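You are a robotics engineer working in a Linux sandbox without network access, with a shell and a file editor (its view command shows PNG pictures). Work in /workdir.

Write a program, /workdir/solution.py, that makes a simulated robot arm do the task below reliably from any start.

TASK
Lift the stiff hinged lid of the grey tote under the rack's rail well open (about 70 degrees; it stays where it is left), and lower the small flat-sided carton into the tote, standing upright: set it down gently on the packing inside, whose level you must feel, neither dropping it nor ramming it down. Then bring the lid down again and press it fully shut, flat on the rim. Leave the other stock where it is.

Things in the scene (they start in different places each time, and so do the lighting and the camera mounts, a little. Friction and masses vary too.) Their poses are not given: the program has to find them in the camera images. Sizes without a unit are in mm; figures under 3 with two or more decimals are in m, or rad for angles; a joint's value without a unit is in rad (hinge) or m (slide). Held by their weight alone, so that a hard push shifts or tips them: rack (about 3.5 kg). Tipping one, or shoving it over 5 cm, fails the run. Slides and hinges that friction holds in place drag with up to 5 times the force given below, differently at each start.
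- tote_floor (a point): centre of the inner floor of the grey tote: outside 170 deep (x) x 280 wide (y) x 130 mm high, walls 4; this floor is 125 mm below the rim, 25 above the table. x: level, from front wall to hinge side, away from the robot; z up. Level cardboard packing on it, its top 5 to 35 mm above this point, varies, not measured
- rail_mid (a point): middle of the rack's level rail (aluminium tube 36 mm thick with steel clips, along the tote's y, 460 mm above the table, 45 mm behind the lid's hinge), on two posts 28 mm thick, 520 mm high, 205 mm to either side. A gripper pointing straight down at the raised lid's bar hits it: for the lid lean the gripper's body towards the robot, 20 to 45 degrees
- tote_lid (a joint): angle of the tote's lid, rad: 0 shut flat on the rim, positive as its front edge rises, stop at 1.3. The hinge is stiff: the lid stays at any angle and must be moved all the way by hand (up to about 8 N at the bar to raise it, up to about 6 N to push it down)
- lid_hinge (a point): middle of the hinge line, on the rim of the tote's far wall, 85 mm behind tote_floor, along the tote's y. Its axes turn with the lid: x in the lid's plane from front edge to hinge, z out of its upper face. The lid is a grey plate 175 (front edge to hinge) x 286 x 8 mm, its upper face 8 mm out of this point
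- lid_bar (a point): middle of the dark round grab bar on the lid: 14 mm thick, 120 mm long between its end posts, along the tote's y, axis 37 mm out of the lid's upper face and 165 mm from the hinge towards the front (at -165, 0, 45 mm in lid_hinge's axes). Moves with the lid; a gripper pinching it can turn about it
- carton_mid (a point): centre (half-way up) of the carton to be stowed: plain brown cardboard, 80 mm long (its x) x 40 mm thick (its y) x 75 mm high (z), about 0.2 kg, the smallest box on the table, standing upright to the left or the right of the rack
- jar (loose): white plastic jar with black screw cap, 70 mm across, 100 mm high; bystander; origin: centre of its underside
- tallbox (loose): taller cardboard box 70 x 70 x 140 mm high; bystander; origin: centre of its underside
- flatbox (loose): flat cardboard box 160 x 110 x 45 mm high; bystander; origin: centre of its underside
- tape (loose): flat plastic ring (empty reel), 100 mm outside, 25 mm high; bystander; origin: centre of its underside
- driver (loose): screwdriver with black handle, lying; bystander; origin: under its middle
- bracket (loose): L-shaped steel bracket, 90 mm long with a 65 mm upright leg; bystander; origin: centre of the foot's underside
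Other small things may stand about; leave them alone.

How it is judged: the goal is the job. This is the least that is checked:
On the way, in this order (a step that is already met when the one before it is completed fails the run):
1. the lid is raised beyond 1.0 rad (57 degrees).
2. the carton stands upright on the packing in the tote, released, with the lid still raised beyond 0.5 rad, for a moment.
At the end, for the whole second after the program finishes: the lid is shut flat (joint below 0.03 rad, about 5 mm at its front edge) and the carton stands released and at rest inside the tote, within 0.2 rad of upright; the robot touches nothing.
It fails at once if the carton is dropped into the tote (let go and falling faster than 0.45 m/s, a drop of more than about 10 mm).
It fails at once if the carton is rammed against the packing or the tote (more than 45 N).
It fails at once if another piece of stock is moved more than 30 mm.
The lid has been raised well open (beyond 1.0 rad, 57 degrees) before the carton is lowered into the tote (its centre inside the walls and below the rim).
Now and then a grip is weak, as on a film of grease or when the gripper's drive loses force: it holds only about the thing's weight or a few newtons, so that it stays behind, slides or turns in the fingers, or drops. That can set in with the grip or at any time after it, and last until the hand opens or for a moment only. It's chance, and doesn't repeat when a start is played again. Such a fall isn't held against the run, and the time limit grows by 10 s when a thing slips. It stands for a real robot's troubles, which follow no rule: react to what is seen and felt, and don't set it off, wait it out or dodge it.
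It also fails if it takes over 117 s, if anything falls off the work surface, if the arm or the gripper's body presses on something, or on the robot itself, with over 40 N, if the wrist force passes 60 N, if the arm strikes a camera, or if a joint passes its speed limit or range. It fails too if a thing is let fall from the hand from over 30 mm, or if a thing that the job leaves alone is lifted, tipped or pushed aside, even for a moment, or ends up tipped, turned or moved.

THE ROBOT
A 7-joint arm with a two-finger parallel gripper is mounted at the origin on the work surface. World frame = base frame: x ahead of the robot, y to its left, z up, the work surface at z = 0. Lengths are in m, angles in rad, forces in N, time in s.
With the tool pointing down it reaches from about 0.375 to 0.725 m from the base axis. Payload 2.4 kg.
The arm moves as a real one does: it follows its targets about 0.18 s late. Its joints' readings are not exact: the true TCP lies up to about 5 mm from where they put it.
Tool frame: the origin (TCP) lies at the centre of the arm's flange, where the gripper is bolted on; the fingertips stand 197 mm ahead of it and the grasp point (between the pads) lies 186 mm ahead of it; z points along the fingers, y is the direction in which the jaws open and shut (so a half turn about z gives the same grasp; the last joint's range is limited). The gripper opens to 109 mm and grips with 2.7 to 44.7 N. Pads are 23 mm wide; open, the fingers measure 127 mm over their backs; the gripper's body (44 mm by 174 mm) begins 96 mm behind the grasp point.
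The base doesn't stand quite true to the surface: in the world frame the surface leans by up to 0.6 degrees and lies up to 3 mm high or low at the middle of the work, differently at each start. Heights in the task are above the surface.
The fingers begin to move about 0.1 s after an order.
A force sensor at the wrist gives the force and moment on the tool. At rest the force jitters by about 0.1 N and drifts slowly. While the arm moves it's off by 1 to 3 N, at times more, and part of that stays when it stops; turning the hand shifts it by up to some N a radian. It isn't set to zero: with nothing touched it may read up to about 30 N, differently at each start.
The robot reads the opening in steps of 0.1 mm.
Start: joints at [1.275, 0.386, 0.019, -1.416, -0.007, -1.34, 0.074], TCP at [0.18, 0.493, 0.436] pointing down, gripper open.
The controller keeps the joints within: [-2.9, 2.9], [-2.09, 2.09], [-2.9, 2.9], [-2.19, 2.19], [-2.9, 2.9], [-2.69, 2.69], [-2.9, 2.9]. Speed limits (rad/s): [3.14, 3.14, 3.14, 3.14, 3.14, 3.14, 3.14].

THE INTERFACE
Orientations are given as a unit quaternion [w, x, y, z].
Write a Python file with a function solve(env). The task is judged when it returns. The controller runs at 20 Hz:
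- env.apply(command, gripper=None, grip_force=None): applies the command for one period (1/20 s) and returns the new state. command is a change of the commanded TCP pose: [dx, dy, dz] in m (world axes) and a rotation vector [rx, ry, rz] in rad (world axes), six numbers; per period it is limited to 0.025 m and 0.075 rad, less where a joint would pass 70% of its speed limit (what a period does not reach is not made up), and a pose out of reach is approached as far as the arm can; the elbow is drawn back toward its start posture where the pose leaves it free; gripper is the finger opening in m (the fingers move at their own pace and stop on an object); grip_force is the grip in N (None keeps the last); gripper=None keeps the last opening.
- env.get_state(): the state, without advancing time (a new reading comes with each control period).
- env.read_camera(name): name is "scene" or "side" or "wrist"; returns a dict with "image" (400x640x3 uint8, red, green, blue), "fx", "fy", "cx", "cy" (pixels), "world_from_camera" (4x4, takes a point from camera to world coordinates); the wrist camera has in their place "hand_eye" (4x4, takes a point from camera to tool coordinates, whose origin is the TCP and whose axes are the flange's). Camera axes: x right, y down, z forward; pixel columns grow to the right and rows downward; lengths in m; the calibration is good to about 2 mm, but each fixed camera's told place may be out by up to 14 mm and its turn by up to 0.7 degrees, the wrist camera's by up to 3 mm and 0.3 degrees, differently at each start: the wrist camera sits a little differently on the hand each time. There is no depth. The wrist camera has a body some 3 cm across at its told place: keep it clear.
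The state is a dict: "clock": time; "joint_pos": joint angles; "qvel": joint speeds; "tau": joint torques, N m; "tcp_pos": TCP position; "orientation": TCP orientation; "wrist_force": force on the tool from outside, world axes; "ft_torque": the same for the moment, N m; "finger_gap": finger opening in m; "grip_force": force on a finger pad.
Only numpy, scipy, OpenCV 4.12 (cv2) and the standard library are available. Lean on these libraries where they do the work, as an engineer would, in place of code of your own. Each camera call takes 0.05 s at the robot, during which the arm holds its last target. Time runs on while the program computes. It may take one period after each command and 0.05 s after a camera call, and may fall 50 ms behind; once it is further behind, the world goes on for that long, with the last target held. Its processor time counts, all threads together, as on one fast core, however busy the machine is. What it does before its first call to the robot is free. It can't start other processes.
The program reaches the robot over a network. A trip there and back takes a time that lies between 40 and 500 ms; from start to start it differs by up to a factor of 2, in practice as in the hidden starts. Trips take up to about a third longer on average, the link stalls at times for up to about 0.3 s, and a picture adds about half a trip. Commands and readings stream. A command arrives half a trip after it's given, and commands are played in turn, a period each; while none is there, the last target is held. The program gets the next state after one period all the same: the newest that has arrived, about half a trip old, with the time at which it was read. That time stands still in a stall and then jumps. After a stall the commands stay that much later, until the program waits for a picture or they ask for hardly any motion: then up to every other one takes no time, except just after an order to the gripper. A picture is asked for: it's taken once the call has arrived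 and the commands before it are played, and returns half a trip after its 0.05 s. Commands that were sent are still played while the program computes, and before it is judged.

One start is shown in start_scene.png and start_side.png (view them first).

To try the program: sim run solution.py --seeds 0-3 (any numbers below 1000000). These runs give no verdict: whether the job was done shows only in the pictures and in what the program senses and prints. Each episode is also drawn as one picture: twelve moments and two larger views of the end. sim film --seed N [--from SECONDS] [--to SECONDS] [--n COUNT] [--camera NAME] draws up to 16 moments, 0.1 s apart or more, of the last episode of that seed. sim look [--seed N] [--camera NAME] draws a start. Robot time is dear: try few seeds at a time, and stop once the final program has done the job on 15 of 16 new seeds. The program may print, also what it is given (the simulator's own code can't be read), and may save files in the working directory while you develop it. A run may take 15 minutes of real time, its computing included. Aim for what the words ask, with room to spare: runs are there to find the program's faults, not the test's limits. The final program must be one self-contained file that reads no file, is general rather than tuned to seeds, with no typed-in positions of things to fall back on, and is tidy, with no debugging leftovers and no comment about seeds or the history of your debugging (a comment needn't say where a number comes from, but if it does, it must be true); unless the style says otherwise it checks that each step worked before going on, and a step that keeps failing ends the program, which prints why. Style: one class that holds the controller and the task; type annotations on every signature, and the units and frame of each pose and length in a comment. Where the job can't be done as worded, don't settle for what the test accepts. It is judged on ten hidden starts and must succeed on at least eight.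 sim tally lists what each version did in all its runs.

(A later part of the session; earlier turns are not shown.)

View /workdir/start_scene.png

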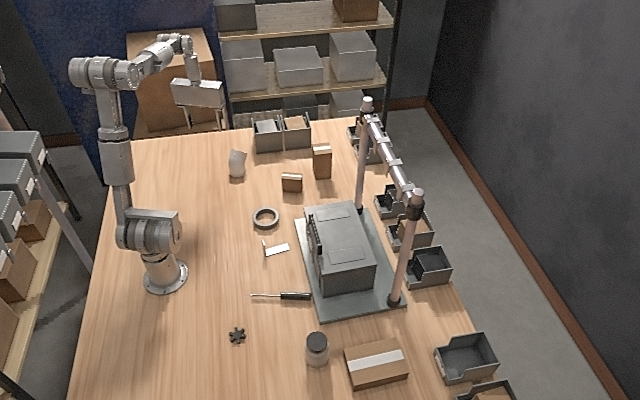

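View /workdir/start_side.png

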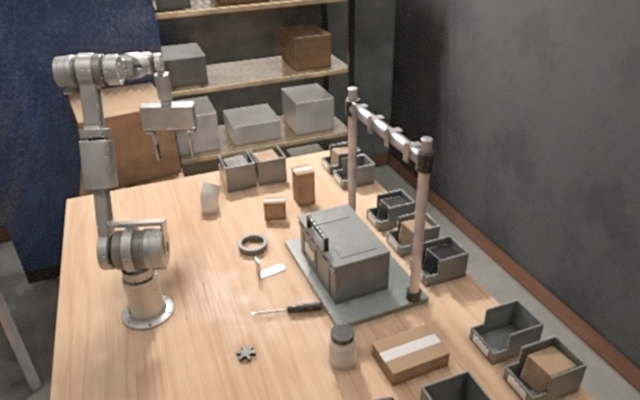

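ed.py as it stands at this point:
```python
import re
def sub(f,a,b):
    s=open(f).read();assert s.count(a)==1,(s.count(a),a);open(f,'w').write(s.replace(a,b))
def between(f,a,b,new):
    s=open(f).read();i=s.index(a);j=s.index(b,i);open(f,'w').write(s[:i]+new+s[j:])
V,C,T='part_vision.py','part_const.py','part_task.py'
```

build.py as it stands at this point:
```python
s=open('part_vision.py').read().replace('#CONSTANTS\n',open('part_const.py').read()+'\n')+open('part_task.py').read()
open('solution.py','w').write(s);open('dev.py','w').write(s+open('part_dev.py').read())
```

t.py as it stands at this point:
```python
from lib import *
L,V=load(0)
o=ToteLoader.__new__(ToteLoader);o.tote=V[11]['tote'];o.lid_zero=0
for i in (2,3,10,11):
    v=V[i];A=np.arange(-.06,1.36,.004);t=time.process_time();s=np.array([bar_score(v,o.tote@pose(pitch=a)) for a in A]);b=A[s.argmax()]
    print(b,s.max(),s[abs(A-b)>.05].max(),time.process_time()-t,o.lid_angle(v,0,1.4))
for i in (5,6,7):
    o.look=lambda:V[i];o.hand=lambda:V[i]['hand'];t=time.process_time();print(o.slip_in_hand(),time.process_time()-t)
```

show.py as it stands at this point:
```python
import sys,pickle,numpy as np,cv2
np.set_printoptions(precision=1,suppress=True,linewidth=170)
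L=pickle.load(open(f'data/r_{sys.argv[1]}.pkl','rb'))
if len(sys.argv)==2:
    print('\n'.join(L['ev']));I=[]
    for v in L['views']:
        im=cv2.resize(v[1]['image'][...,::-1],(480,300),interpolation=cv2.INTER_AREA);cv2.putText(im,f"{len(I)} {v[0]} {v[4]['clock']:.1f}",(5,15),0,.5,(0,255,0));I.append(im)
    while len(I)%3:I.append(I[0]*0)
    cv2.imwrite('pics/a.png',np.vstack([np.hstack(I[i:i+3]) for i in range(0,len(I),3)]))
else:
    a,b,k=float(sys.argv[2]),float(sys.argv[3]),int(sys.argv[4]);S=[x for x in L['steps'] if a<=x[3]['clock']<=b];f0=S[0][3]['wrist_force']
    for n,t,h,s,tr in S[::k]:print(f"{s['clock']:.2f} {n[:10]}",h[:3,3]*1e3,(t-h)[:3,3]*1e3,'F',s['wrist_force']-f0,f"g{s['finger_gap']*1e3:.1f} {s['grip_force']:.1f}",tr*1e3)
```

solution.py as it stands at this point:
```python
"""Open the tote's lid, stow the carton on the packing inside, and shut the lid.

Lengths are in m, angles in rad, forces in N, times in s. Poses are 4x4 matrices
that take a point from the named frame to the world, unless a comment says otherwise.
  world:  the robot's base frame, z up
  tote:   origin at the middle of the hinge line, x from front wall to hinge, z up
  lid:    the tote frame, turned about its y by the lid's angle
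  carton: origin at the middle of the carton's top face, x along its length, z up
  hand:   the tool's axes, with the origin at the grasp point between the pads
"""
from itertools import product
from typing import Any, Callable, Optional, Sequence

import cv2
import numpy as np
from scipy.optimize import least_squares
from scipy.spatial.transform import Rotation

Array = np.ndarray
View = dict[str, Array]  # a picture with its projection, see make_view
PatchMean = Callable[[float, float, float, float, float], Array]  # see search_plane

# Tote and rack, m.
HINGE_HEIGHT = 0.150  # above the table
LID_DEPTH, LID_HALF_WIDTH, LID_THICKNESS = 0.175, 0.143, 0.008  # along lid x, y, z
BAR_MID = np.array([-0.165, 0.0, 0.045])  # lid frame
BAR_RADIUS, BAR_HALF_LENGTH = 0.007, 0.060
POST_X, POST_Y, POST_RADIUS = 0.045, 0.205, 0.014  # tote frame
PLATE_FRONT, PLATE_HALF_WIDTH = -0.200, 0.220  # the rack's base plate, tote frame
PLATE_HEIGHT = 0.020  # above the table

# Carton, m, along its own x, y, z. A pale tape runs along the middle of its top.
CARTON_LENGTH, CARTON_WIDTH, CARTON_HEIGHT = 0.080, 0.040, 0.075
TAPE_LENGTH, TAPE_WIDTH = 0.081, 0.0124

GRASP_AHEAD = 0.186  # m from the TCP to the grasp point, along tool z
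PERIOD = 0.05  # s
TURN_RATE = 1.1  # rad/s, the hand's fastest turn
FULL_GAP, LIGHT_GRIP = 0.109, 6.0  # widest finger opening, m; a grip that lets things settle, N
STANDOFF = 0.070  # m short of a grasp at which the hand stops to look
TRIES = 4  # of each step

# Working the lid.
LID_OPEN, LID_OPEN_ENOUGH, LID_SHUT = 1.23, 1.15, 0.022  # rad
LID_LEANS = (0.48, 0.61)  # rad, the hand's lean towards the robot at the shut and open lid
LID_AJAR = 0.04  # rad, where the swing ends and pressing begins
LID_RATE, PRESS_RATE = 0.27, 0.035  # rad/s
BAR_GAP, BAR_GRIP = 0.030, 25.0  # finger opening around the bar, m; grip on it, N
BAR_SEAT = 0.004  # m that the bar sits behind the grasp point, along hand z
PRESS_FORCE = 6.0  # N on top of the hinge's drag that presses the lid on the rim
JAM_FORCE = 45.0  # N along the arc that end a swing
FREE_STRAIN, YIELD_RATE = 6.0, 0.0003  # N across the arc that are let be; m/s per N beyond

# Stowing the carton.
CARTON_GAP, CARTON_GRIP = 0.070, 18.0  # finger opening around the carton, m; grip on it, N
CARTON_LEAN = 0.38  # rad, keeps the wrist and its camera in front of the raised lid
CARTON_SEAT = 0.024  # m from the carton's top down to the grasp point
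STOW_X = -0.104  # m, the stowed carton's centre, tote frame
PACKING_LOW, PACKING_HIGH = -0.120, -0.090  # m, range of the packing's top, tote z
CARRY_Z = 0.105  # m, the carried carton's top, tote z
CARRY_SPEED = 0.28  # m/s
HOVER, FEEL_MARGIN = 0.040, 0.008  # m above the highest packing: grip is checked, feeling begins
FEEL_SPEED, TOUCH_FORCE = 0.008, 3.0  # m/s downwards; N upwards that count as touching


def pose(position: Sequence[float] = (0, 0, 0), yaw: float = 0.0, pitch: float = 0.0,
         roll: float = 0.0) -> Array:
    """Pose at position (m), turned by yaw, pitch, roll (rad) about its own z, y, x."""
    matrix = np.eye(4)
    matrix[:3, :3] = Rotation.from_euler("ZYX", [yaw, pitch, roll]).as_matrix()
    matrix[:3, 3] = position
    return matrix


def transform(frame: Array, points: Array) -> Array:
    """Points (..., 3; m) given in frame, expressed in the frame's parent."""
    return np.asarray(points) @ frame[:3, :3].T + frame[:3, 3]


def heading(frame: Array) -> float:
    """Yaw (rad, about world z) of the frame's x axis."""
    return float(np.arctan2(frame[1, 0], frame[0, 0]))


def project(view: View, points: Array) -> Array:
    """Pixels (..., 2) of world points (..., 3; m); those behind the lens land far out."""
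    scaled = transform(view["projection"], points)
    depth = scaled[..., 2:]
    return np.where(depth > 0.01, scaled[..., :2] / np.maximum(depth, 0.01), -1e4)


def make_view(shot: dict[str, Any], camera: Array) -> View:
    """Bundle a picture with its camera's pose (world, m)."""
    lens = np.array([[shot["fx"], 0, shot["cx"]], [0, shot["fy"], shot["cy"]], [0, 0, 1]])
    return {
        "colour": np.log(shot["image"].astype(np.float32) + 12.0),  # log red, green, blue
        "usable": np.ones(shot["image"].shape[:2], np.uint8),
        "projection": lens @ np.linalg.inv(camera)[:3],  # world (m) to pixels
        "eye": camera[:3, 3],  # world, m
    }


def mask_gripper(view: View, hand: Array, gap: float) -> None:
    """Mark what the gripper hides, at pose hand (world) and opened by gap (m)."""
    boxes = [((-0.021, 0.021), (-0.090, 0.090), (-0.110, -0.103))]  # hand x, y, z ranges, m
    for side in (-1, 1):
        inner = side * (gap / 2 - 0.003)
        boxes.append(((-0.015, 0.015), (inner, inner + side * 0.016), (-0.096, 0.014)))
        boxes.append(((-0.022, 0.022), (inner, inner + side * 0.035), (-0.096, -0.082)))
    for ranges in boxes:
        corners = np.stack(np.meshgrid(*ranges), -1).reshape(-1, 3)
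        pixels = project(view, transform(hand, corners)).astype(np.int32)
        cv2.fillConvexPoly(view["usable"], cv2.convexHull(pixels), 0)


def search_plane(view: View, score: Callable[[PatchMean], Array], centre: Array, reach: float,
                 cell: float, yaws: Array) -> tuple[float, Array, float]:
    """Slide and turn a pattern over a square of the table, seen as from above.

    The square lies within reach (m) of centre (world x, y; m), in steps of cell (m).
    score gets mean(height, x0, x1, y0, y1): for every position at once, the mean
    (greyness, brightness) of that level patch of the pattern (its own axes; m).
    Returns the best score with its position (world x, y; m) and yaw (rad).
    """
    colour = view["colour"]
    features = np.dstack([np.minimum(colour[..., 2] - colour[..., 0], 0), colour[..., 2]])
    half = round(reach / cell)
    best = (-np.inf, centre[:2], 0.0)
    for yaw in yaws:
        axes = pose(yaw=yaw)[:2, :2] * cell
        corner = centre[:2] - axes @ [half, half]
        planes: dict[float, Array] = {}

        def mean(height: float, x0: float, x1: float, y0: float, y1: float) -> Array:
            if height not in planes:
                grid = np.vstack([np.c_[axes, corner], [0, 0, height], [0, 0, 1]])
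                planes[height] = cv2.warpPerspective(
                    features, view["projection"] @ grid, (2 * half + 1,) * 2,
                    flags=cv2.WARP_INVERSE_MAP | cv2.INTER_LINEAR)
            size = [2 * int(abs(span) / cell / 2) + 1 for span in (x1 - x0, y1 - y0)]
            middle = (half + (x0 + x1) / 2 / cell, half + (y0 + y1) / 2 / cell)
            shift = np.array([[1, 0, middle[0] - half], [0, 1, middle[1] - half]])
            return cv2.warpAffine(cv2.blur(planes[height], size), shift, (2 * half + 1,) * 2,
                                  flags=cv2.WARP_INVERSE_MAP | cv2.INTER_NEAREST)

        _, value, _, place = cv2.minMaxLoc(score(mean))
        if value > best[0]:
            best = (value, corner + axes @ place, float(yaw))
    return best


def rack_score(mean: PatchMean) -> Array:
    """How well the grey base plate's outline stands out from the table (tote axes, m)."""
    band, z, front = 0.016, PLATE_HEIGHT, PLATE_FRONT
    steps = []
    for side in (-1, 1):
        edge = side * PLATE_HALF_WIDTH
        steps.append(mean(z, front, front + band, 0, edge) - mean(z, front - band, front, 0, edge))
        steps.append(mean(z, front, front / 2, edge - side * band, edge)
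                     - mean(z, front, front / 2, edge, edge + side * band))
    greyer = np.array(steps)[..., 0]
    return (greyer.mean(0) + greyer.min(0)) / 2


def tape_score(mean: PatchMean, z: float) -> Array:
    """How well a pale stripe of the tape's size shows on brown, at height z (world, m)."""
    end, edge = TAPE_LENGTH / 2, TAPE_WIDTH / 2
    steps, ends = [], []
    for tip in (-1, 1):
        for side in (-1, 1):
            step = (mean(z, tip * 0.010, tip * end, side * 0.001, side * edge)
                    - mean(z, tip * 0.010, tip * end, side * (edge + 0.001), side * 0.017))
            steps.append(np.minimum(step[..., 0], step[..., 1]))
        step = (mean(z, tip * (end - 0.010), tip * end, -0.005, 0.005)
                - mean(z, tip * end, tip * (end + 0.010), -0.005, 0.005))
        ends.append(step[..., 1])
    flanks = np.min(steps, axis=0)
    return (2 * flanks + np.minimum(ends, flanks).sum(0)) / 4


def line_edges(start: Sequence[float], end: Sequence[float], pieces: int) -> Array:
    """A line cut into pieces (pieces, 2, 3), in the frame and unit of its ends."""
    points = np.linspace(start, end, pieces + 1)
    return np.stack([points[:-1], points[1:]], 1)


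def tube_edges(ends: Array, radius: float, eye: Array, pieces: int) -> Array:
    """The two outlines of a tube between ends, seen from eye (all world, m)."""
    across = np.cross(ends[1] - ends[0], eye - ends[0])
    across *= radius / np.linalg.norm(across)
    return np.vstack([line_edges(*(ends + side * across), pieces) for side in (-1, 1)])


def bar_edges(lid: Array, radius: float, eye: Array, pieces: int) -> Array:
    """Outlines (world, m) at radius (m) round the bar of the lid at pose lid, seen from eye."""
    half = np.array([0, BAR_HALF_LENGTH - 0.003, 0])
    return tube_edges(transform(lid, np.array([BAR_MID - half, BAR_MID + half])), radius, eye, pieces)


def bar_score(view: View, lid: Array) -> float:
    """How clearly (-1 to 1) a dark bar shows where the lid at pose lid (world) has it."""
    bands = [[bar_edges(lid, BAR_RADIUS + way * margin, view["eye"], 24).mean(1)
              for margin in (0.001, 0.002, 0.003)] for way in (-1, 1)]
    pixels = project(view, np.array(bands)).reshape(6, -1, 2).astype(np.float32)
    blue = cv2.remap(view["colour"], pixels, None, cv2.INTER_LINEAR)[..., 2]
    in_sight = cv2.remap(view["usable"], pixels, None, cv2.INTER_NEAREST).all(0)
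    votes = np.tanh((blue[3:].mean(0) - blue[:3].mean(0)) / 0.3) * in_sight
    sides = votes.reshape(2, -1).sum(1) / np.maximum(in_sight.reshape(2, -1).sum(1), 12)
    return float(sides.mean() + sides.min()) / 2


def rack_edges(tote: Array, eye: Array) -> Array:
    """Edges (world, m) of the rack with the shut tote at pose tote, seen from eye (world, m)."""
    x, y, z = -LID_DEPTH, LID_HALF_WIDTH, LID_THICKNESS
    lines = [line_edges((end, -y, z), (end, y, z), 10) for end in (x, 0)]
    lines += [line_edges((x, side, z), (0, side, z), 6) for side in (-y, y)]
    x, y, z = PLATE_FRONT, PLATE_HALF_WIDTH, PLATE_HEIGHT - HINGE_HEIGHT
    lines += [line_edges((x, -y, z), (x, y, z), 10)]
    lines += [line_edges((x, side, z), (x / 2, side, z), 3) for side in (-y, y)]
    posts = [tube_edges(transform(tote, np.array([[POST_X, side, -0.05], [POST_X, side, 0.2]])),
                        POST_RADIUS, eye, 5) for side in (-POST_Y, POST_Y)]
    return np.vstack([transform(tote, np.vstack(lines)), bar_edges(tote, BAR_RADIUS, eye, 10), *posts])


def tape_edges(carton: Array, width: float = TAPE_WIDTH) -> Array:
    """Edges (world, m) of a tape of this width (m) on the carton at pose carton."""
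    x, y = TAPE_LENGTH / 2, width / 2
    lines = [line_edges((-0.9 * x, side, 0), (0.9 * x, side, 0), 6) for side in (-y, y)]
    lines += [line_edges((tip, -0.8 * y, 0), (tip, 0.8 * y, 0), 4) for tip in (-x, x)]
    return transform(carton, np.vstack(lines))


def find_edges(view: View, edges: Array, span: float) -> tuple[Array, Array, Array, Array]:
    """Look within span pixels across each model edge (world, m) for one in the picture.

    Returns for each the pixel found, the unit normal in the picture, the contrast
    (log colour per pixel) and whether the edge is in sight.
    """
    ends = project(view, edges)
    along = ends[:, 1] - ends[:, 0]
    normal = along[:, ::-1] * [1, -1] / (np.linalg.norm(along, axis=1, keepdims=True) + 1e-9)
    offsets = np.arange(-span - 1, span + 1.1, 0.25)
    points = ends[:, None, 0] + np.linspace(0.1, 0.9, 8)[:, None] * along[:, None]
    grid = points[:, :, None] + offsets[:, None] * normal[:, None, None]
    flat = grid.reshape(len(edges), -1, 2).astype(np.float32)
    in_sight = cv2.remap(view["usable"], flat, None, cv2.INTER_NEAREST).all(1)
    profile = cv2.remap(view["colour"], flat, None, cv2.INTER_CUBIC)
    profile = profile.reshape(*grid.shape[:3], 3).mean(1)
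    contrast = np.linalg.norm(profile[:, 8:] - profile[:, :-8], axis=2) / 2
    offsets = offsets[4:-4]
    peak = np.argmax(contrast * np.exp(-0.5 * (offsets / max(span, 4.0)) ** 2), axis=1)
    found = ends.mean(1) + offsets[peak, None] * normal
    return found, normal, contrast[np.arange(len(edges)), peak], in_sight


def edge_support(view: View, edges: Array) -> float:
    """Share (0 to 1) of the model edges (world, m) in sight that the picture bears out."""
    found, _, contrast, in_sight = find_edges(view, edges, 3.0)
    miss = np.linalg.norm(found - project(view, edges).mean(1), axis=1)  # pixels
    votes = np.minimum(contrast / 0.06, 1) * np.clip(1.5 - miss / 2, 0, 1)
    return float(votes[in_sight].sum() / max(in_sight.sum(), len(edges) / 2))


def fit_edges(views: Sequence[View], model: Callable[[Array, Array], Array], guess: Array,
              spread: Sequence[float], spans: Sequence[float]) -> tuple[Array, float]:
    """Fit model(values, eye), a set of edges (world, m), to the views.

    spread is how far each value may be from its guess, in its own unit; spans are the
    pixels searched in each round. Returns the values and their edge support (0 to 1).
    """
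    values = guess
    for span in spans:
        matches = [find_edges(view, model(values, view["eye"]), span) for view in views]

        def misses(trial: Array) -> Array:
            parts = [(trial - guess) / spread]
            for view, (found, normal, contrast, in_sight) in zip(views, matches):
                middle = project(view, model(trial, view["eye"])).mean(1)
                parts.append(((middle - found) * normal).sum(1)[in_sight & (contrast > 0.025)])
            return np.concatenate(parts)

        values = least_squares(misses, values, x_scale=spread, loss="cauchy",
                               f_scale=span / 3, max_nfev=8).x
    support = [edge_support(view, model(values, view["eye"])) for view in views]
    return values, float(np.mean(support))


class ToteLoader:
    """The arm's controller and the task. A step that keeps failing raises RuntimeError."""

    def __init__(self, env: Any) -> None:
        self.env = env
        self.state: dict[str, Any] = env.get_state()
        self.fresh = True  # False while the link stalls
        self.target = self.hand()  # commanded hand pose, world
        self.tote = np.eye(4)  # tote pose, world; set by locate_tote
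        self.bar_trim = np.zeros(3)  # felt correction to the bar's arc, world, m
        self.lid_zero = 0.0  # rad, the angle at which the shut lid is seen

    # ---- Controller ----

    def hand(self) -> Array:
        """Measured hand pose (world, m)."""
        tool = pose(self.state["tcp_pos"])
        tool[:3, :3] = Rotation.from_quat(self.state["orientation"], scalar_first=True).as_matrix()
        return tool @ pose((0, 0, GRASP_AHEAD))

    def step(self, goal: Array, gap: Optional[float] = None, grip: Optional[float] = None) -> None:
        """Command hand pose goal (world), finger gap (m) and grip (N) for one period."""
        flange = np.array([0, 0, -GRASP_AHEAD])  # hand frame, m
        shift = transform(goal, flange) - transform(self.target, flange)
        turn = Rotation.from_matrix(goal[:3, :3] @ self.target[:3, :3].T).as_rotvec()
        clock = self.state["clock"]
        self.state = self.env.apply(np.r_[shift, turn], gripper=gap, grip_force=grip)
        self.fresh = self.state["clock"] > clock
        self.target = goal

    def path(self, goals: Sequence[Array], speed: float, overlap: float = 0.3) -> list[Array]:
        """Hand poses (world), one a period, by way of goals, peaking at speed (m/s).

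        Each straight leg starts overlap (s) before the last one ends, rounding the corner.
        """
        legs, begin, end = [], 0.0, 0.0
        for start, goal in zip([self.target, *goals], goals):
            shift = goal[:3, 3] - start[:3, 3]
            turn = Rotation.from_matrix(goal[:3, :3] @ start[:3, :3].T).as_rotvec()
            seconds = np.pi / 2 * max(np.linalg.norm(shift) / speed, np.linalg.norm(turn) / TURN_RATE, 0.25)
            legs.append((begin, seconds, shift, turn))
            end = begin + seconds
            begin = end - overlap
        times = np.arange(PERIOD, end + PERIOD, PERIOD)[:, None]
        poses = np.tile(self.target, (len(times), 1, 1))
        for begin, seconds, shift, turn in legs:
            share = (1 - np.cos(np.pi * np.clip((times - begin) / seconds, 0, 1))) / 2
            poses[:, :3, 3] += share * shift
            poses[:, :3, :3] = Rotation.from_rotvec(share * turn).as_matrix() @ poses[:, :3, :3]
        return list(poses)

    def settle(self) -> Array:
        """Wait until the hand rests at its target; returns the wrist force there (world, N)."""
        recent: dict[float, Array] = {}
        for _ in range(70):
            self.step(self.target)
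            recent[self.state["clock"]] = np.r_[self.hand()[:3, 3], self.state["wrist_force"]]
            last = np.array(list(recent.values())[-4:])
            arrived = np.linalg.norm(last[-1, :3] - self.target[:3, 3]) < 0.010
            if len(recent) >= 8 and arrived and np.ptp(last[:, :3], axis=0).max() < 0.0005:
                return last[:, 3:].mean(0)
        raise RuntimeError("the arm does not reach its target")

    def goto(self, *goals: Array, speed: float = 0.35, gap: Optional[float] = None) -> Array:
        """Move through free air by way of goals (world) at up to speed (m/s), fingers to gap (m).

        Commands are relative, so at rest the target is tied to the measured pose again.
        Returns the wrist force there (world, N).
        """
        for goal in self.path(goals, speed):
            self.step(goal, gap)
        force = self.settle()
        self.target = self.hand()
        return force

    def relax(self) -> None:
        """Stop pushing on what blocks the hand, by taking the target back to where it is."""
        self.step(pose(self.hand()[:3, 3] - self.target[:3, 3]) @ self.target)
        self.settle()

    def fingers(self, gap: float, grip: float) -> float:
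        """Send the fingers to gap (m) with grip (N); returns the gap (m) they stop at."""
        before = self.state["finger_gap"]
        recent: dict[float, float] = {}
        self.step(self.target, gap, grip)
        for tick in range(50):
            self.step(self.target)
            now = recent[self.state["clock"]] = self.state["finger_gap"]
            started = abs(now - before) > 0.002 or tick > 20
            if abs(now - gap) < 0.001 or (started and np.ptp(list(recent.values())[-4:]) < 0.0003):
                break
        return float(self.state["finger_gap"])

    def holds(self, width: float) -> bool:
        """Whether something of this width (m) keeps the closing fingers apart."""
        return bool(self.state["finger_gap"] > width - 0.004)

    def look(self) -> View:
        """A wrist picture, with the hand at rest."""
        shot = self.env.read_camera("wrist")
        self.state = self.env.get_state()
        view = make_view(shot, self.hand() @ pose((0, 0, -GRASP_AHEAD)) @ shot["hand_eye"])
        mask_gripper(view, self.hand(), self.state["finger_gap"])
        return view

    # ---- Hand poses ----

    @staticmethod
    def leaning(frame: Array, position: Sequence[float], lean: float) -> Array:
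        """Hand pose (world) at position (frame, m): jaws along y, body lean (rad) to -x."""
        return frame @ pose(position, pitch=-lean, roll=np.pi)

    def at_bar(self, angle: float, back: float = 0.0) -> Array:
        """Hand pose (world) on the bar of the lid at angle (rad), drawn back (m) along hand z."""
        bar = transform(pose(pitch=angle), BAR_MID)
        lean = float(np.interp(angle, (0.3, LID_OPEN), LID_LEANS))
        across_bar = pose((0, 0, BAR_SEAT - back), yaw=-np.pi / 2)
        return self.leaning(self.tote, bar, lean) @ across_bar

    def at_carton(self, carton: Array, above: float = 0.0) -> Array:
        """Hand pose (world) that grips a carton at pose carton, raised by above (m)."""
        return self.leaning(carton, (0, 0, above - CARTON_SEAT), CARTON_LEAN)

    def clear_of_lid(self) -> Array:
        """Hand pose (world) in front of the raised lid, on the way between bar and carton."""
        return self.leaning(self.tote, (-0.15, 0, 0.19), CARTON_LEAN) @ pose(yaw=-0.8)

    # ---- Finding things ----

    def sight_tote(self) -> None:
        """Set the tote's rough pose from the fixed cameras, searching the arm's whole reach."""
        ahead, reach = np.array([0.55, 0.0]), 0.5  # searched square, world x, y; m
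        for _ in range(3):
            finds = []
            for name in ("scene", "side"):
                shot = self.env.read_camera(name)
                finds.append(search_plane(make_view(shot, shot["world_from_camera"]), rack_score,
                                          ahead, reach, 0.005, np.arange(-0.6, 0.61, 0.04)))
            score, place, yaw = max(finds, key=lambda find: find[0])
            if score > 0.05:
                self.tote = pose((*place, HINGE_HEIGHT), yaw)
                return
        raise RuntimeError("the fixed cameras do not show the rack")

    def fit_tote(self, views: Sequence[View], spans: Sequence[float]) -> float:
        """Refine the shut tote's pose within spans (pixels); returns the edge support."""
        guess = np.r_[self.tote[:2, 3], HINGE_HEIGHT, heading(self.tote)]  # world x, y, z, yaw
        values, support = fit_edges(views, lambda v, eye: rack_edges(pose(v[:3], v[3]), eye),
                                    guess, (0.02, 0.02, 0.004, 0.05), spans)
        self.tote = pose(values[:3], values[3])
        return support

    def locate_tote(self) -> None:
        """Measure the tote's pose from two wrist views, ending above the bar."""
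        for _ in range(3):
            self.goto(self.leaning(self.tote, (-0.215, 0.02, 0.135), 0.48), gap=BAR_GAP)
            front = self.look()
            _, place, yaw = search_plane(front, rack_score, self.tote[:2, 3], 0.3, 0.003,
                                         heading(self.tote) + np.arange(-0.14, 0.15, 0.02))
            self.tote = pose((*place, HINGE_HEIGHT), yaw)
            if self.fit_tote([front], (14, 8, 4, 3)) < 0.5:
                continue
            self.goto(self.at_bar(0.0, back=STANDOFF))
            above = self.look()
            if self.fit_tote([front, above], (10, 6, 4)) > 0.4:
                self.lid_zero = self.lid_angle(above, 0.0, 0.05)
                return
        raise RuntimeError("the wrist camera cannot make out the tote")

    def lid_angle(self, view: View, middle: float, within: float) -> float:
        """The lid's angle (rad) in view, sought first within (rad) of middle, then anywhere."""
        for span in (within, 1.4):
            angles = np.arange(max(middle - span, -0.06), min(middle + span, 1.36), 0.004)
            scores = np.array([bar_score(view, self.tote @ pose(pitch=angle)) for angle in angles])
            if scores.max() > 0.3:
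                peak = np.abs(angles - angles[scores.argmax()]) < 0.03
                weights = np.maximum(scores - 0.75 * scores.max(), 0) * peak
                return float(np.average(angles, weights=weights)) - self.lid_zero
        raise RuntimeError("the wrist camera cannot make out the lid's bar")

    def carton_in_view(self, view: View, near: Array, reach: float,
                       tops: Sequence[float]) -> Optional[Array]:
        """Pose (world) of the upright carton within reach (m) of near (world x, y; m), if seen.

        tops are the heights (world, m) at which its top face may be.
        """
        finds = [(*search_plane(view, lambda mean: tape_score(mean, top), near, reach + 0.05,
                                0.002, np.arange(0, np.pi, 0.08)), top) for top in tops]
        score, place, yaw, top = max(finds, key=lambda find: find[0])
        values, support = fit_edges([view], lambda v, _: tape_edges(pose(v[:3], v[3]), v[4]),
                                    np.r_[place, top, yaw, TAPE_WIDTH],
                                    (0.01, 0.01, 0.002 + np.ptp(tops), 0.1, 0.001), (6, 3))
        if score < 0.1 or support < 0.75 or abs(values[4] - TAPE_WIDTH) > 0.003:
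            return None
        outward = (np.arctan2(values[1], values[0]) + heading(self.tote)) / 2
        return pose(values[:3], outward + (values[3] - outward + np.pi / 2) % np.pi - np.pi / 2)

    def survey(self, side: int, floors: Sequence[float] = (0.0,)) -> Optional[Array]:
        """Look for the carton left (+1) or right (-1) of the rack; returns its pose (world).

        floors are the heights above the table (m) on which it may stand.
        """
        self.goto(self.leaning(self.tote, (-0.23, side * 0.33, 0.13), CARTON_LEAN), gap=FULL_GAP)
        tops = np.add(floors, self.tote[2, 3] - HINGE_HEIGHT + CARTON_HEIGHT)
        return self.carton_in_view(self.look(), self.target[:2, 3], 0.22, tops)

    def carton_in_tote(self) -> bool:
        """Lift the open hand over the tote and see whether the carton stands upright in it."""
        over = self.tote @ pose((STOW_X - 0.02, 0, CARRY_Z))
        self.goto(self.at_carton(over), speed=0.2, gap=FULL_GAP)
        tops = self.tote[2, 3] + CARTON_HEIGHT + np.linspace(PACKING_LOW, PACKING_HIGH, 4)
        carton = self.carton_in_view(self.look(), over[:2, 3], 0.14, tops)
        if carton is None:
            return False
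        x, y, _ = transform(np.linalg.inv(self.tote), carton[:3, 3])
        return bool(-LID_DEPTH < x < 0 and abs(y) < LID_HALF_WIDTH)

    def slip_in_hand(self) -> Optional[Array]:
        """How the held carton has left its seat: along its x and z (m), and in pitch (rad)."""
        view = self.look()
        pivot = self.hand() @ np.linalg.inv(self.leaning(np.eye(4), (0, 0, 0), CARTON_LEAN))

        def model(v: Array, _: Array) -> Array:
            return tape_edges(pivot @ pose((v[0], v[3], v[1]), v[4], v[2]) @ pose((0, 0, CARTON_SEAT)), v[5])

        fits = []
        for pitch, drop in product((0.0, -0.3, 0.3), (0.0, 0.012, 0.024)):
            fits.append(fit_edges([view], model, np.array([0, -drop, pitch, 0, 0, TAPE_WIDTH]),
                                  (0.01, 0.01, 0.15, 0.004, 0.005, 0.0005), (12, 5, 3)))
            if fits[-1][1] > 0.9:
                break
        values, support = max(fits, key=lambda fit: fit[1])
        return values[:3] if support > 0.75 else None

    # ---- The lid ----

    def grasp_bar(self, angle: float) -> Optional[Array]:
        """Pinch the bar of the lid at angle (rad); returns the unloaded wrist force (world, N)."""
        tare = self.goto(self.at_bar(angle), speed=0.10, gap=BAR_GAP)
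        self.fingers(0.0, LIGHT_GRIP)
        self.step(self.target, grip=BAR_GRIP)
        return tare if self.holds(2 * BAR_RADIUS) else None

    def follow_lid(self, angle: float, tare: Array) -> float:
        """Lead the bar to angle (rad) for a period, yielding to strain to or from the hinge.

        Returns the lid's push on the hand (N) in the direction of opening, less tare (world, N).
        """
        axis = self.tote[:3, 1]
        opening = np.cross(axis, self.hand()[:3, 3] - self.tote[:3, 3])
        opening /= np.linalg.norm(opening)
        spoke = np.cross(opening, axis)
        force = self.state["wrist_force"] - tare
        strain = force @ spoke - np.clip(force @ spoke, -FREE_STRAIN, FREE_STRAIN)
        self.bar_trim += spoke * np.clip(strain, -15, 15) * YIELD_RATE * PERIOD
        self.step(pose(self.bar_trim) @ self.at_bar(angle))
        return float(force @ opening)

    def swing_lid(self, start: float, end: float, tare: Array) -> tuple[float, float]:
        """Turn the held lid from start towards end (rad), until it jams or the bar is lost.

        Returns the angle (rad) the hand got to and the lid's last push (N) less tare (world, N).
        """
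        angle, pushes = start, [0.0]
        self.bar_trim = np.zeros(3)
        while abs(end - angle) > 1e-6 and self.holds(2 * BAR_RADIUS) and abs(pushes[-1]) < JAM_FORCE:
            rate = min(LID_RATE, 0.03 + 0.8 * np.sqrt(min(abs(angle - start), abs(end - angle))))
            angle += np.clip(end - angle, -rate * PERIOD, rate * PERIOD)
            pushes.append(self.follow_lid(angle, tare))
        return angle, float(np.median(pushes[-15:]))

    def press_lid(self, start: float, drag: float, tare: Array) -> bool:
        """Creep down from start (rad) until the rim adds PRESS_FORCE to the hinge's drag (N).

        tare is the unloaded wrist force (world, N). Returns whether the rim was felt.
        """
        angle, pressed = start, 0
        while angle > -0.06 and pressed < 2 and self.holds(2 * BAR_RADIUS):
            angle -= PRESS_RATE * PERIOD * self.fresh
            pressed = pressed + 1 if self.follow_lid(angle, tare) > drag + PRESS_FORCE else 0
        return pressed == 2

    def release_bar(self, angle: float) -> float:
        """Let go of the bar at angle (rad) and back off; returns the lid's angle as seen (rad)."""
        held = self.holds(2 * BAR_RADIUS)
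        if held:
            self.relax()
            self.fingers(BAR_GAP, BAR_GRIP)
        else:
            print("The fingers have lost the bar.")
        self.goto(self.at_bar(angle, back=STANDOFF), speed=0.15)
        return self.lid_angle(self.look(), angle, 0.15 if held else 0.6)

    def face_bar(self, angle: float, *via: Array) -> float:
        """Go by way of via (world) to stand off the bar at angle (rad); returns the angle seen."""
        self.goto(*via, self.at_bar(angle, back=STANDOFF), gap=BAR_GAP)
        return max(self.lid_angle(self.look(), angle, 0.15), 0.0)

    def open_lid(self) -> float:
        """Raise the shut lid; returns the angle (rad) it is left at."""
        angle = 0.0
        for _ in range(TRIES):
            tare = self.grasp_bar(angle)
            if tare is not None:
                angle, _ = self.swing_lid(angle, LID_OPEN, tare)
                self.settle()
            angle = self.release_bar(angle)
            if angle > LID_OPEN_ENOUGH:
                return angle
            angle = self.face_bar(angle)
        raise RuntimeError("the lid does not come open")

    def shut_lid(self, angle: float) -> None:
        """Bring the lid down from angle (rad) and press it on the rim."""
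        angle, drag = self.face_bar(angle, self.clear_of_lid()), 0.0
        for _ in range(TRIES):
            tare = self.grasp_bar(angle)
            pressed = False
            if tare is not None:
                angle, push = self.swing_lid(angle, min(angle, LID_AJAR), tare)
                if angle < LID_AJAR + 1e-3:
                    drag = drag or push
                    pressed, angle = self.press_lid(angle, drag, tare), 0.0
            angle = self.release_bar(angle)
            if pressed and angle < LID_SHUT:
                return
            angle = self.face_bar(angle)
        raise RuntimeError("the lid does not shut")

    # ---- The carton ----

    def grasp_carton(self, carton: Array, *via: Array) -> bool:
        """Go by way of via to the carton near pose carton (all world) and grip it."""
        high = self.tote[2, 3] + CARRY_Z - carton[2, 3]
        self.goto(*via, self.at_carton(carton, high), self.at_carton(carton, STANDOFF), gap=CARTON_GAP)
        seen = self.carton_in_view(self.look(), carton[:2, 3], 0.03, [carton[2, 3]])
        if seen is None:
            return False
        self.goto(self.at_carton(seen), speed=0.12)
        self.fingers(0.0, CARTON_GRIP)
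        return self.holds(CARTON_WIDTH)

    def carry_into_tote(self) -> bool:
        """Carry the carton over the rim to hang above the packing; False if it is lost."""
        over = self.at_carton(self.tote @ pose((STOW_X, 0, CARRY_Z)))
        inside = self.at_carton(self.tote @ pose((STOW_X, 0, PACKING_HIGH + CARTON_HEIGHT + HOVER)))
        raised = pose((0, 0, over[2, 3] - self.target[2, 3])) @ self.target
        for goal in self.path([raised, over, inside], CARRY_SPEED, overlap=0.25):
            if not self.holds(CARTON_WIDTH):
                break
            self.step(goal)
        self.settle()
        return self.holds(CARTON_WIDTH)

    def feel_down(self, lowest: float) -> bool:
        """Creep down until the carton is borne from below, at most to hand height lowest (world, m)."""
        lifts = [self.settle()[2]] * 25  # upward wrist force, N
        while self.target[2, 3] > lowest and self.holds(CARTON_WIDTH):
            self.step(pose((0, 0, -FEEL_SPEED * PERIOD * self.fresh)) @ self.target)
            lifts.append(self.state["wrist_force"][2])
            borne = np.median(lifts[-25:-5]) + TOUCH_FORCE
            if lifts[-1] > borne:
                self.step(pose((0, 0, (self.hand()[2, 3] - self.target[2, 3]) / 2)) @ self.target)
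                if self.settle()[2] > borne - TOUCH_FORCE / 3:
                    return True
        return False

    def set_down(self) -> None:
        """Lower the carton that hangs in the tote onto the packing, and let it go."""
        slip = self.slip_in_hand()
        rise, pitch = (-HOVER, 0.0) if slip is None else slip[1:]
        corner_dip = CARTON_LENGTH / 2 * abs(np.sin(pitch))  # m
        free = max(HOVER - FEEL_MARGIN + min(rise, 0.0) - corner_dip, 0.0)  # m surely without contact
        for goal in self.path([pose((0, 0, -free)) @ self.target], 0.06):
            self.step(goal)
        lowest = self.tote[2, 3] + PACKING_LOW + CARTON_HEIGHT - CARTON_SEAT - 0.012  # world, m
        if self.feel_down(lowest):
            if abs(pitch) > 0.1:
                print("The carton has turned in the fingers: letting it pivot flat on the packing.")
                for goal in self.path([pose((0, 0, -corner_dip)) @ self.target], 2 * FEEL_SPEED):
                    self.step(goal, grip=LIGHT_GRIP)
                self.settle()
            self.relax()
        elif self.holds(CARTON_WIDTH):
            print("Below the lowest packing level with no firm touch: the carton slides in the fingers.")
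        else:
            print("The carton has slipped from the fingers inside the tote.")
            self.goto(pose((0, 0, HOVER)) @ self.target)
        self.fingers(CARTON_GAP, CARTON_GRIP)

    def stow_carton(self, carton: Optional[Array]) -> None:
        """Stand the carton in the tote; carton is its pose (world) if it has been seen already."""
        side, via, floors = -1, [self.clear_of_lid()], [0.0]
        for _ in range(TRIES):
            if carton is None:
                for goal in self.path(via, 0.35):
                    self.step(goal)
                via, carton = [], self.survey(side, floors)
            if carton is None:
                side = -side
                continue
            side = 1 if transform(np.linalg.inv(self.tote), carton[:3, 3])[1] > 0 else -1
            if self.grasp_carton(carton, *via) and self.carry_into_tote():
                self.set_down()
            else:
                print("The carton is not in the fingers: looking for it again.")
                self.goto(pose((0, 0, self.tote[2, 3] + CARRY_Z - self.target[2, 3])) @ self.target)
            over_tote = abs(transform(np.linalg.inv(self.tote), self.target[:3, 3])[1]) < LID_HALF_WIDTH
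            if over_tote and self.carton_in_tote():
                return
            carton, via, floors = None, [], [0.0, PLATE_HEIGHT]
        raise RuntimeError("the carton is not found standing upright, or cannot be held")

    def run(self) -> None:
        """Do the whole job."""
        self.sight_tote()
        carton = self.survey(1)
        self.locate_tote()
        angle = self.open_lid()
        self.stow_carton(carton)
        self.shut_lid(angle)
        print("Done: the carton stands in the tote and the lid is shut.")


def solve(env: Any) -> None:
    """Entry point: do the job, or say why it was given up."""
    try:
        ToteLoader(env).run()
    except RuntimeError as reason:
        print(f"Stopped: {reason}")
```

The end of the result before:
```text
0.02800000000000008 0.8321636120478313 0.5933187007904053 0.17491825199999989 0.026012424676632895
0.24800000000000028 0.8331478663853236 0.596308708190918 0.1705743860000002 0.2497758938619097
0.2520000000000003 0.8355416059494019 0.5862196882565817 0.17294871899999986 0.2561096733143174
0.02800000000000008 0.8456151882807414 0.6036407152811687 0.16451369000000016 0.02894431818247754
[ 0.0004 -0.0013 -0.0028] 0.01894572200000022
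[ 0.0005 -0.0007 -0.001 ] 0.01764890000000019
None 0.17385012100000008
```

```bash
cd /workdir; cat > e2.py <<'E'
from ed import *
between(V,'def bar_edges','def rack_edges','''def bar_axis(lid: Array, half_length: float) -> Array:
    """Two points (world, m) on the bar's axis, half_length (m) from its middle, at pose lid."""
    return transform(lid, BAR_MID + np.outer((-half_length, half_length), (0, 1, 0)))


def bar_score(view: View, lid: Array) -> float:
    """How clearly (up to 1) a dark bar shows, and ends, where the lid at pose lid has it."""
    axis = bar_axis(lid, 2 * BAR_HALF_LENGTH)
    out = np.abs(np.linspace(-2, 2, 48))  # of each sample from the middle, in half bars
    bands = [[tube_edges(axis, BAR_RADIUS + way * margin, view["eye"], len(out)).mean(1)
              for margin in (0.001, 0.0025)] for way in (-1, 1)]
    pixels = project(view, np.array(bands)).reshape(4, -1, 2).astype(np.float32)
    blue = cv2.remap(view["colour"], pixels, None, cv2.INTER_LINEAR)[..., 2]
    in_sight = cv2.remap(view["usable"], pixels, None, cv2.INTER_NEAREST).all(0).reshape(2, -1)
    votes = np.tanh((blue[2:].mean(0) - blue[:2].mean(0)) / 0.3).reshape(2, -1)
    bar, beyond = [(votes * part).sum(1) / np.maximum(part.sum(1), 8)
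                   for part in (in_sight & (out < 0.95), in_sight & (out > 1.35))]
    return float(bar.mean() + bar.min() - max(beyond.min(), 0)) / 2


''')
sub(V,'''    return np.vstack([transform(tote, np.vstack(lines)), bar_edges(tote, BAR_RADIUS, eye, 10), *posts])''','''    bar = tube_edges(bar_axis(tote, 0.95 * BAR_HALF_LENGTH), BAR_RADIUS, eye, 10)
    return np.vstack([transform(tote, np.vstack(lines)), bar, *posts])''')
sub(T,' - self.lid_zero\n','\n')
sub(T,'''        return max(self.lid_angle(self.look(), angle, 0.15), 0.0)''','''        seen = self.lid_angle(self.look(), angle, 0.15)
        return max((seen + angle) / 2 if abs(seen - angle) < 0.04 else seen, 0.0)''')
sub(T,'returns the angle seen."""','returns it refined."""')
sub(T,'''open_lid(self) -> float:
        """Raise the shut lid; returns the angle (rad) it is left at."""''','''open_lid(self) -> None:
        """Raise the shut lid by its bar."""''')
sub(T,'                return angle\n','                return\n')
sub(T,'shut_lid(self, angle: float)','shut_lid(self)')
sub(T,'Bring the lid down from angle (rad) and','Bring the raised lid down and')
sub(T,'self.face_bar(angle, self.clear','self.face_bar(LID_OPEN, self.clear')
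sub(T,'angle < LID_SHUT','angle - self.lid_zero < LID_SHUT')
sub(T,'angle = self.open_lid()','self.open_lid()')
sub(T,'self.shut_lid(angle)','self.shut_lid()')
sub(T,'(above, 0.0, 0.05)','(above, 0.0, 0.15)')
sub(T,'middle - span, -0.06','middle - span, -0.1')
E
python3 e2.py; python3 build.py; python3 t.py; sim run dev.py --seeds 1-3; for k in 1 2 3; do python3 show.py $k; cp pics/a.png pics/a$k.png; done
```

```text
0.02800000000000008 0.8547190604233408 0.5051003394426999 0.1432091550000001 0.02774773896023797
0.24400000000000027 0.8098326713055164 0.6654700991330724 0.14126696300000008 0.24829271073775067
0.2560000000000003 0.8132791121800741 0.6281876877288927 0.145681226 0.2528421006098157
0.032000000000000084 0.8448360217735171 0.518887287610537 0.136677218 0.02911180069303221
[ 0.0004 -0.0013 -0.0028] 0.020662954000000067
[ 0.0005 -0.0007 -0.001 ] 0.018774902000000093
None 0.22013177699999975
seed 1: ran (58.44 s, 1.44 s of it while the program computed)
  peaks (forces smoothed over 0.04 s; joint_speed as a share of its limit): {'wrist_N': 22.07, 'joint_speed': 0.43}
  printed:
    Done: the carton stands in the tote and the lid is shut.
    log 1
seed 2: ran (69.25 s, 1.44 s of it while the program computed)
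  peaks (forces smoothed over 0.04 s; joint_speed as a share of its limit): {'wrist_N': 31.02, 'joint_speed': 0.4}
  printed:
    Done: the carton stands in the tote and the lid is shut.
    log 3
seed 3: ran (60.26 s, 1.38 s of it while the program computed)
  peaks (forces smoothed over 0.04 s; joint_speed as a share of its limit): {'wrist_N': 21.66, 'joint_speed': 0.42}
  printed:
    Done: the carton stands in the tote and the lid is shut.
    log 2
seed 1 drawn, picture: /workdir/pics/film_7_1.png
seed 2 drawn, picture: /workdir/pics/film_7_2.png
seed 3 drawn, picture: /workdir/pics/film_7_3.png
3 run
  0.00     search_plane -> (0.1788, [0.685  0.0058], 0.0800)
  0.00     search_plane -> (0.1684, [ 0.6811 -0.0248], 0.0400)
  0.00   sight_tote -> None
  4.08       search_plane -> (0.1067, [0.6667 0.4636], 2.8800)
  4.08       fit_edges -> ([0.673  0.4553 0.075  2.8804 0.0127], 0.6600)
  4.08     carton_in_view -> None
  4.08   survey -> None
  7.54     search_plane -> (0.2353, [ 0.6792 -0.0004], 0.0400)
  7.54       fit_edges -> ([ 0.6838 -0.0004  0.1442  0.0388], 0.8466)
  7.54     fit_tote -> 0.8466
 10.86       fit_edges -> ([ 0.6842 -0.0006  0.1447  0.0365], 0.7858)
 10.86     fit_tote -> 0.7858
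 10.86     lid_angle -> 0.0003
 10.86   locate_tote -> None
 13.32       fingers -> 0.0138
 13.37     grasp_bar -> [ 0.3509 -9.1877 -2.7972]
 18.36     swing_lid -> (1.2300, -8.4411)
 19.41       relax -> None
 19.97       fingers -> 0.0294
 21.71       lid_angle -> 1.1976
 21.71     release_bar -> 1.1976
 21.71   open_lid -> None
 25.76         search_plane -> (0.2967, [ 0.4632 -0.3592], 0.3200)
 25.76         fit_edges -> ([ 0.4639 -0.3594  0.071   0.3338  0.0125], 1.0000)
 25.76       carton_in_view -> P[ 0.4639 -0.3594  0.071 ][0.334 0.    0.   ]
 25.76     survey -> P[ 0.4639 -0.3594  0.071 ][0.334 0.    0.   ]
 28.38         search_plane -> (0.3011, [ 0.4639 -0.3594], 0.3200)
 28.38         fit_edges -> ([ 0.4639 -0.3604  0.0733  0.3357  0.0123], 1.0000)
 28.38       carton_in_view -> P[ 0.4639 -0.3604  0.0733][0.336 0.    0.   ]
 30.63       fingers -> 0.0399
 30.63     grasp_carton -> True
 34.68     carry_into_tote -> True
 35.08         fit_edges -> ([-0.0002 -0.0012  0.0012  0.0011  0.0003  0.0122], 1.0000)
 35.08       slip_in_hand -> [-0.0002 -0.0012  0.0012]
 38.29       feel_down -> True
 38.73       relax -> None
 39.38       fingers -> 0.0693
 39.38     set_down -> None
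 41.53         search_plane -> (0.3038, [0.5842 0.0009], 0.0000)
 41.53         search_plane -> (0.3243, [ 0.5802 -0.0011], 0.0000)
 41.53         search_plane -> (0.2860, [ 0.5862 -0.0011], 0.0000)
 41.53         search_plane -> (0.3023, [ 0.5782 -0.0031], 0.0000)
 41.53         fit_edges -> ([ 0.58   -0.0034  0.1323  0.0365  0.0123], 1.0000)
 41.53       carton_in_view -> P[ 0.58   -0.0034  0.1323][0.037 0.    0.   ]
 41.53     carton_in_tote -> True
 41.53   stow_carton -> None
 45.24       lid_angle -> 1.1971
 45.24     face_bar -> 1.2135
 47.64       fingers -> 0.0138
 47.69     grasp_bar -> [-0.2605 -9.2982 -2.8028]
 52.50     swing_lid -> (0.0400, 5.6608)
 54.15     press_lid -> True
 54.59       relax -> None
 55.14       fingers -> 0.0293
 56.94       lid_angle -> -0.0034
 56.94     release_bar -> -0.0034
 56.94   shut_lid -> None
 56.94 run -> None
  0.00     search_plane -> (0.1451, [ 0.6652 -0.0365], 0.1200)
  0.00     search_plane -> (0.1296, [ 0.6676 -0.0563], 0.1200)
  0.00   sight_tote -> None
  3.25       search_plane -> (0.0412, [0.3546 0.2378], 0.2400)
  3.25       fit_edges -> ([0.3533 0.237  0.0855 0.2994 0.0039], 0.5904)
  3.25     carton_in_view -> None
  3.25   survey -> None
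  7.15     search_plane -> (0.2572, [ 0.6619 -0.0338], 0.1000)
  7.15       fit_edges -> ([ 0.6623 -0.0341  0.144   0.1001], 0.8925)
  7.15     fit_tote -> 0.8925
 10.66       fit_edges -> ([ 0.6623 -0.0341  0.1452  0.0993], 0.7535)
 10.66     fit_tote -> 0.7535
 10.66     lid_angle -> 0.0096
 10.66   locate_tote -> None
 13.07       fingers -> 0.0138
 13.12     grasp_bar -> [4.6899 0.2177 0.5078]
 18.12     swing_lid -> (1.2300, -8.2704)
 19.12       relax -> None
 19.68       fingers -> 0.0296
 21.42       lid_angle -> 1.2353
 21.42     release_bar -> 1.2353
 21.42   open_lid -> None
 25.68         search_plane -> (0.2586, [ 0.4682 -0.3621], 2.8000)
 25.68         fit_edges -> ([ 0.4705 -0.3626  0.0703  2.836   0.0127], 1.0000)
 25.68       carton_in_view -> P[ 0.4705 -0.3626  0.0703][-0.306  0.     0.   ]
 25.68     survey -> P[ 0.4705 -0.3626  0.0703][-0.306  0.     0.   ]
 28.29         search_plane -> (0.2399, [ 0.466  -0.3632], 2.8000)
 28.29         fit_edges -> ([ 0.4697 -0.3631  0.0698  2.8329  0.0123], 1.0000)
 28.29       carton_in_view -> P[ 0.4697 -0.3631  0.0698][-0.309  0.     0.   ]
 30.59       fingers -> 0.0399
 30.59     grasp_carton -> True
 34.38     carry_into_tote -> True
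 34.74         fit_edges -> ([ 0.0003 -0.0007 -0.0318 -0.0014  0.0005  0.0123], 1.0000)
 34.74       slip_in_hand -> [ 0.0003 -0.0007 -0.0318]
 40.19       feel_down -> True
 40.65       relax -> None
 41.25       fingers -> 0.0691
 41.25     set_down -> None
 43.35         search_plane -> (0.2787, [ 0.5627 -0.0425], 0.0800)
 43.35         search_plane -> (0.2505, [ 0.5548 -0.0452], 0.0800)
 43.35         search_plane -> (0.2627, [ 0.5588 -0.0448], 0.0800)
 43.35         search_plane -> (0.2082, [ 0.555  -0.0472], 0.0800)
 43.35         fit_edges -> ([ 0.5584 -0.0443  0.1138  0.0992  0.0125], 1.0000)
 43.35       carton_in_view -> P[ 0.5584 -0.0443  0.1138][0.099 0.    0.   ]
 43.35     carton_in_tote -> True
 43.35   stow_carton -> None
 46.83       lid_angle -> 1.2355
 46.83     face_bar -> 1.2328
 49.18       fingers -> 0.0138
 49.23     grasp_bar -> [4.95   0.6163 0.7484]
 54.13     swing_lid -> (0.0400, 4.9833)
 56.08     press_lid -> True
 56.54       relax -> None
 57.04       fingers -> 0.0291
 58.79       lid_angle -> 0.0105
 58.79     release_bar -> 0.0105
 58.79   shut_lid -> None
 58.79 run -> None
  0.00     search_plane -> (0.1328, [0.6578 0.0225], 0.1600)
  0.00     search_plane -> (0.1138, [0.6791 0.0156], 0.1200)
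  0.00   sight_tote -> None
  3.25       search_plane -> (0.0331, [0.3712 0.0813], 0.0800)
  3.25       fit_edges -> ([0.3721 0.0811 0.0751 0.1022 0.0141], 0.5954)
  3.25     carton_in_view -> None
  3.25   survey -> None
  6.34     search_plane -> (0.2424, [0.6578 0.0012], 0.1400)
  6.34       fit_edges -> ([0.6596 0.0006 0.1437 0.1352], 0.8533)
  6.34     fit_tote -> 0.8533
  9.81       fit_edges -> ([ 0.6597 -0.0013  0.1514  0.1356], 0.5572)
  9.81     fit_tote -> 0.5572
  9.81     lid_angle -> 0.0233
  9.81   locate_tote -> None
 12.13       fingers -> 0.0138
 12.18     grasp_bar -> [ -0.9558  -3.4365 -15.8149]
 17.18     swing_lid -> (1.2300, -8.0241)
 18.18       relax -> None
 18.73       fingers -> 0.0295
 20.71       lid_angle -> 1.3123
 20.71     release_bar -> 1.3123
 20.71   open_lid -> None
 25.02         search_plane -> (0.2579, [ 0.458  -0.3764], 0.0800)
 25.02         fit_edges -> ([ 0.4583 -0.3753  0.0683  0.0921  0.0125], 1.0000)
 25.02       carton_in_view -> P[ 0.4583 -0.3753  0.0683][0.092 0.    0.   ]
 25.02     survey -> P[ 0.4583 -0.3753  0.0683][0.092 0.    0.   ]
 27.58         search_plane -> (0.2992, [ 0.4603 -0.3752], 0.0800)
 27.58         fit_edges -> ([ 0.4581 -0.3756  0.0676  0.0895  0.0123], 1.0000)
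 27.58       carton_in_view -> P[ 0.4581 -0.3756  0.0676][0.09 0.   0.  ]
 29.88       fingers -> 0.0399
 29.88     grasp_carton -> True
 34.13     carry_into_tote -> True
 34.47         fit_edges -> ([-0.0005 -0.0017 -0.003  -0.0015  0.0001  0.0122], 1.0000)
 34.47       slip_in_hand -> [-0.0005 -0.0017 -0.003 ]
 39.32       feel_down -> True
 39.77       relax -> None
 40.48       fingers -> 0.0699
 40.48     set_down -> None
 42.60         search_plane -> (0.2877, [ 0.5546 -0.0152], 0.1600)
 42.60         search_plane -> (0.2507, [ 0.5628 -0.0159], 0.1600)
 42.60         search_plane -> (0.2718, [ 0.5569 -0.0168], 0.1600)
 42.60         search_plane -> (0.2339, [ 0.5529 -0.0175], 0.1600)
 42.60         fit_edges -> ([ 0.557  -0.0165  0.1252  0.1371  0.0125], 1.0000)
 42.60       carton_in_view -> P[ 0.557  -0.0165  0.1252][0.137 0.    0.   ]
 42.60     carton_in_tote -> True
 42.60   stow_carton -> None
 46.26       lid_angle -> 1.3131
 46.26     face_bar -> 1.3131
 48.71       fingers -> 0.0138
 48.76     grasp_bar -> [ -7.3982  -3.5421 -16.4592]
 53.91     swing_lid -> (0.0400, 8.9942)
 56.81     press_lid -> False
 57.51       relax -> None
 58.06       fingers -> 0.0295
 59.88       lid_angle -> 0.0207
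 59.88     release_bar -> 0.0207
 61.19       lid_angle -> 0.0205
 61.19     face_bar -> 0.0206
 63.49       fingers -> 0.0138
 63.54     grasp_bar -> [ -1.0488  -3.569  -15.9645]
 63.54     swing_lid -> (0.0206, 0.0000)
 64.99     press_lid -> True
 65.44       relax -> None
 65.99       fingers -> 0.0295
 67.77       lid_angle -> 0.0061
 67.77     release_bar -> 0.0061
 67.77   shut_lid -> None
 67.77 run -> None
```

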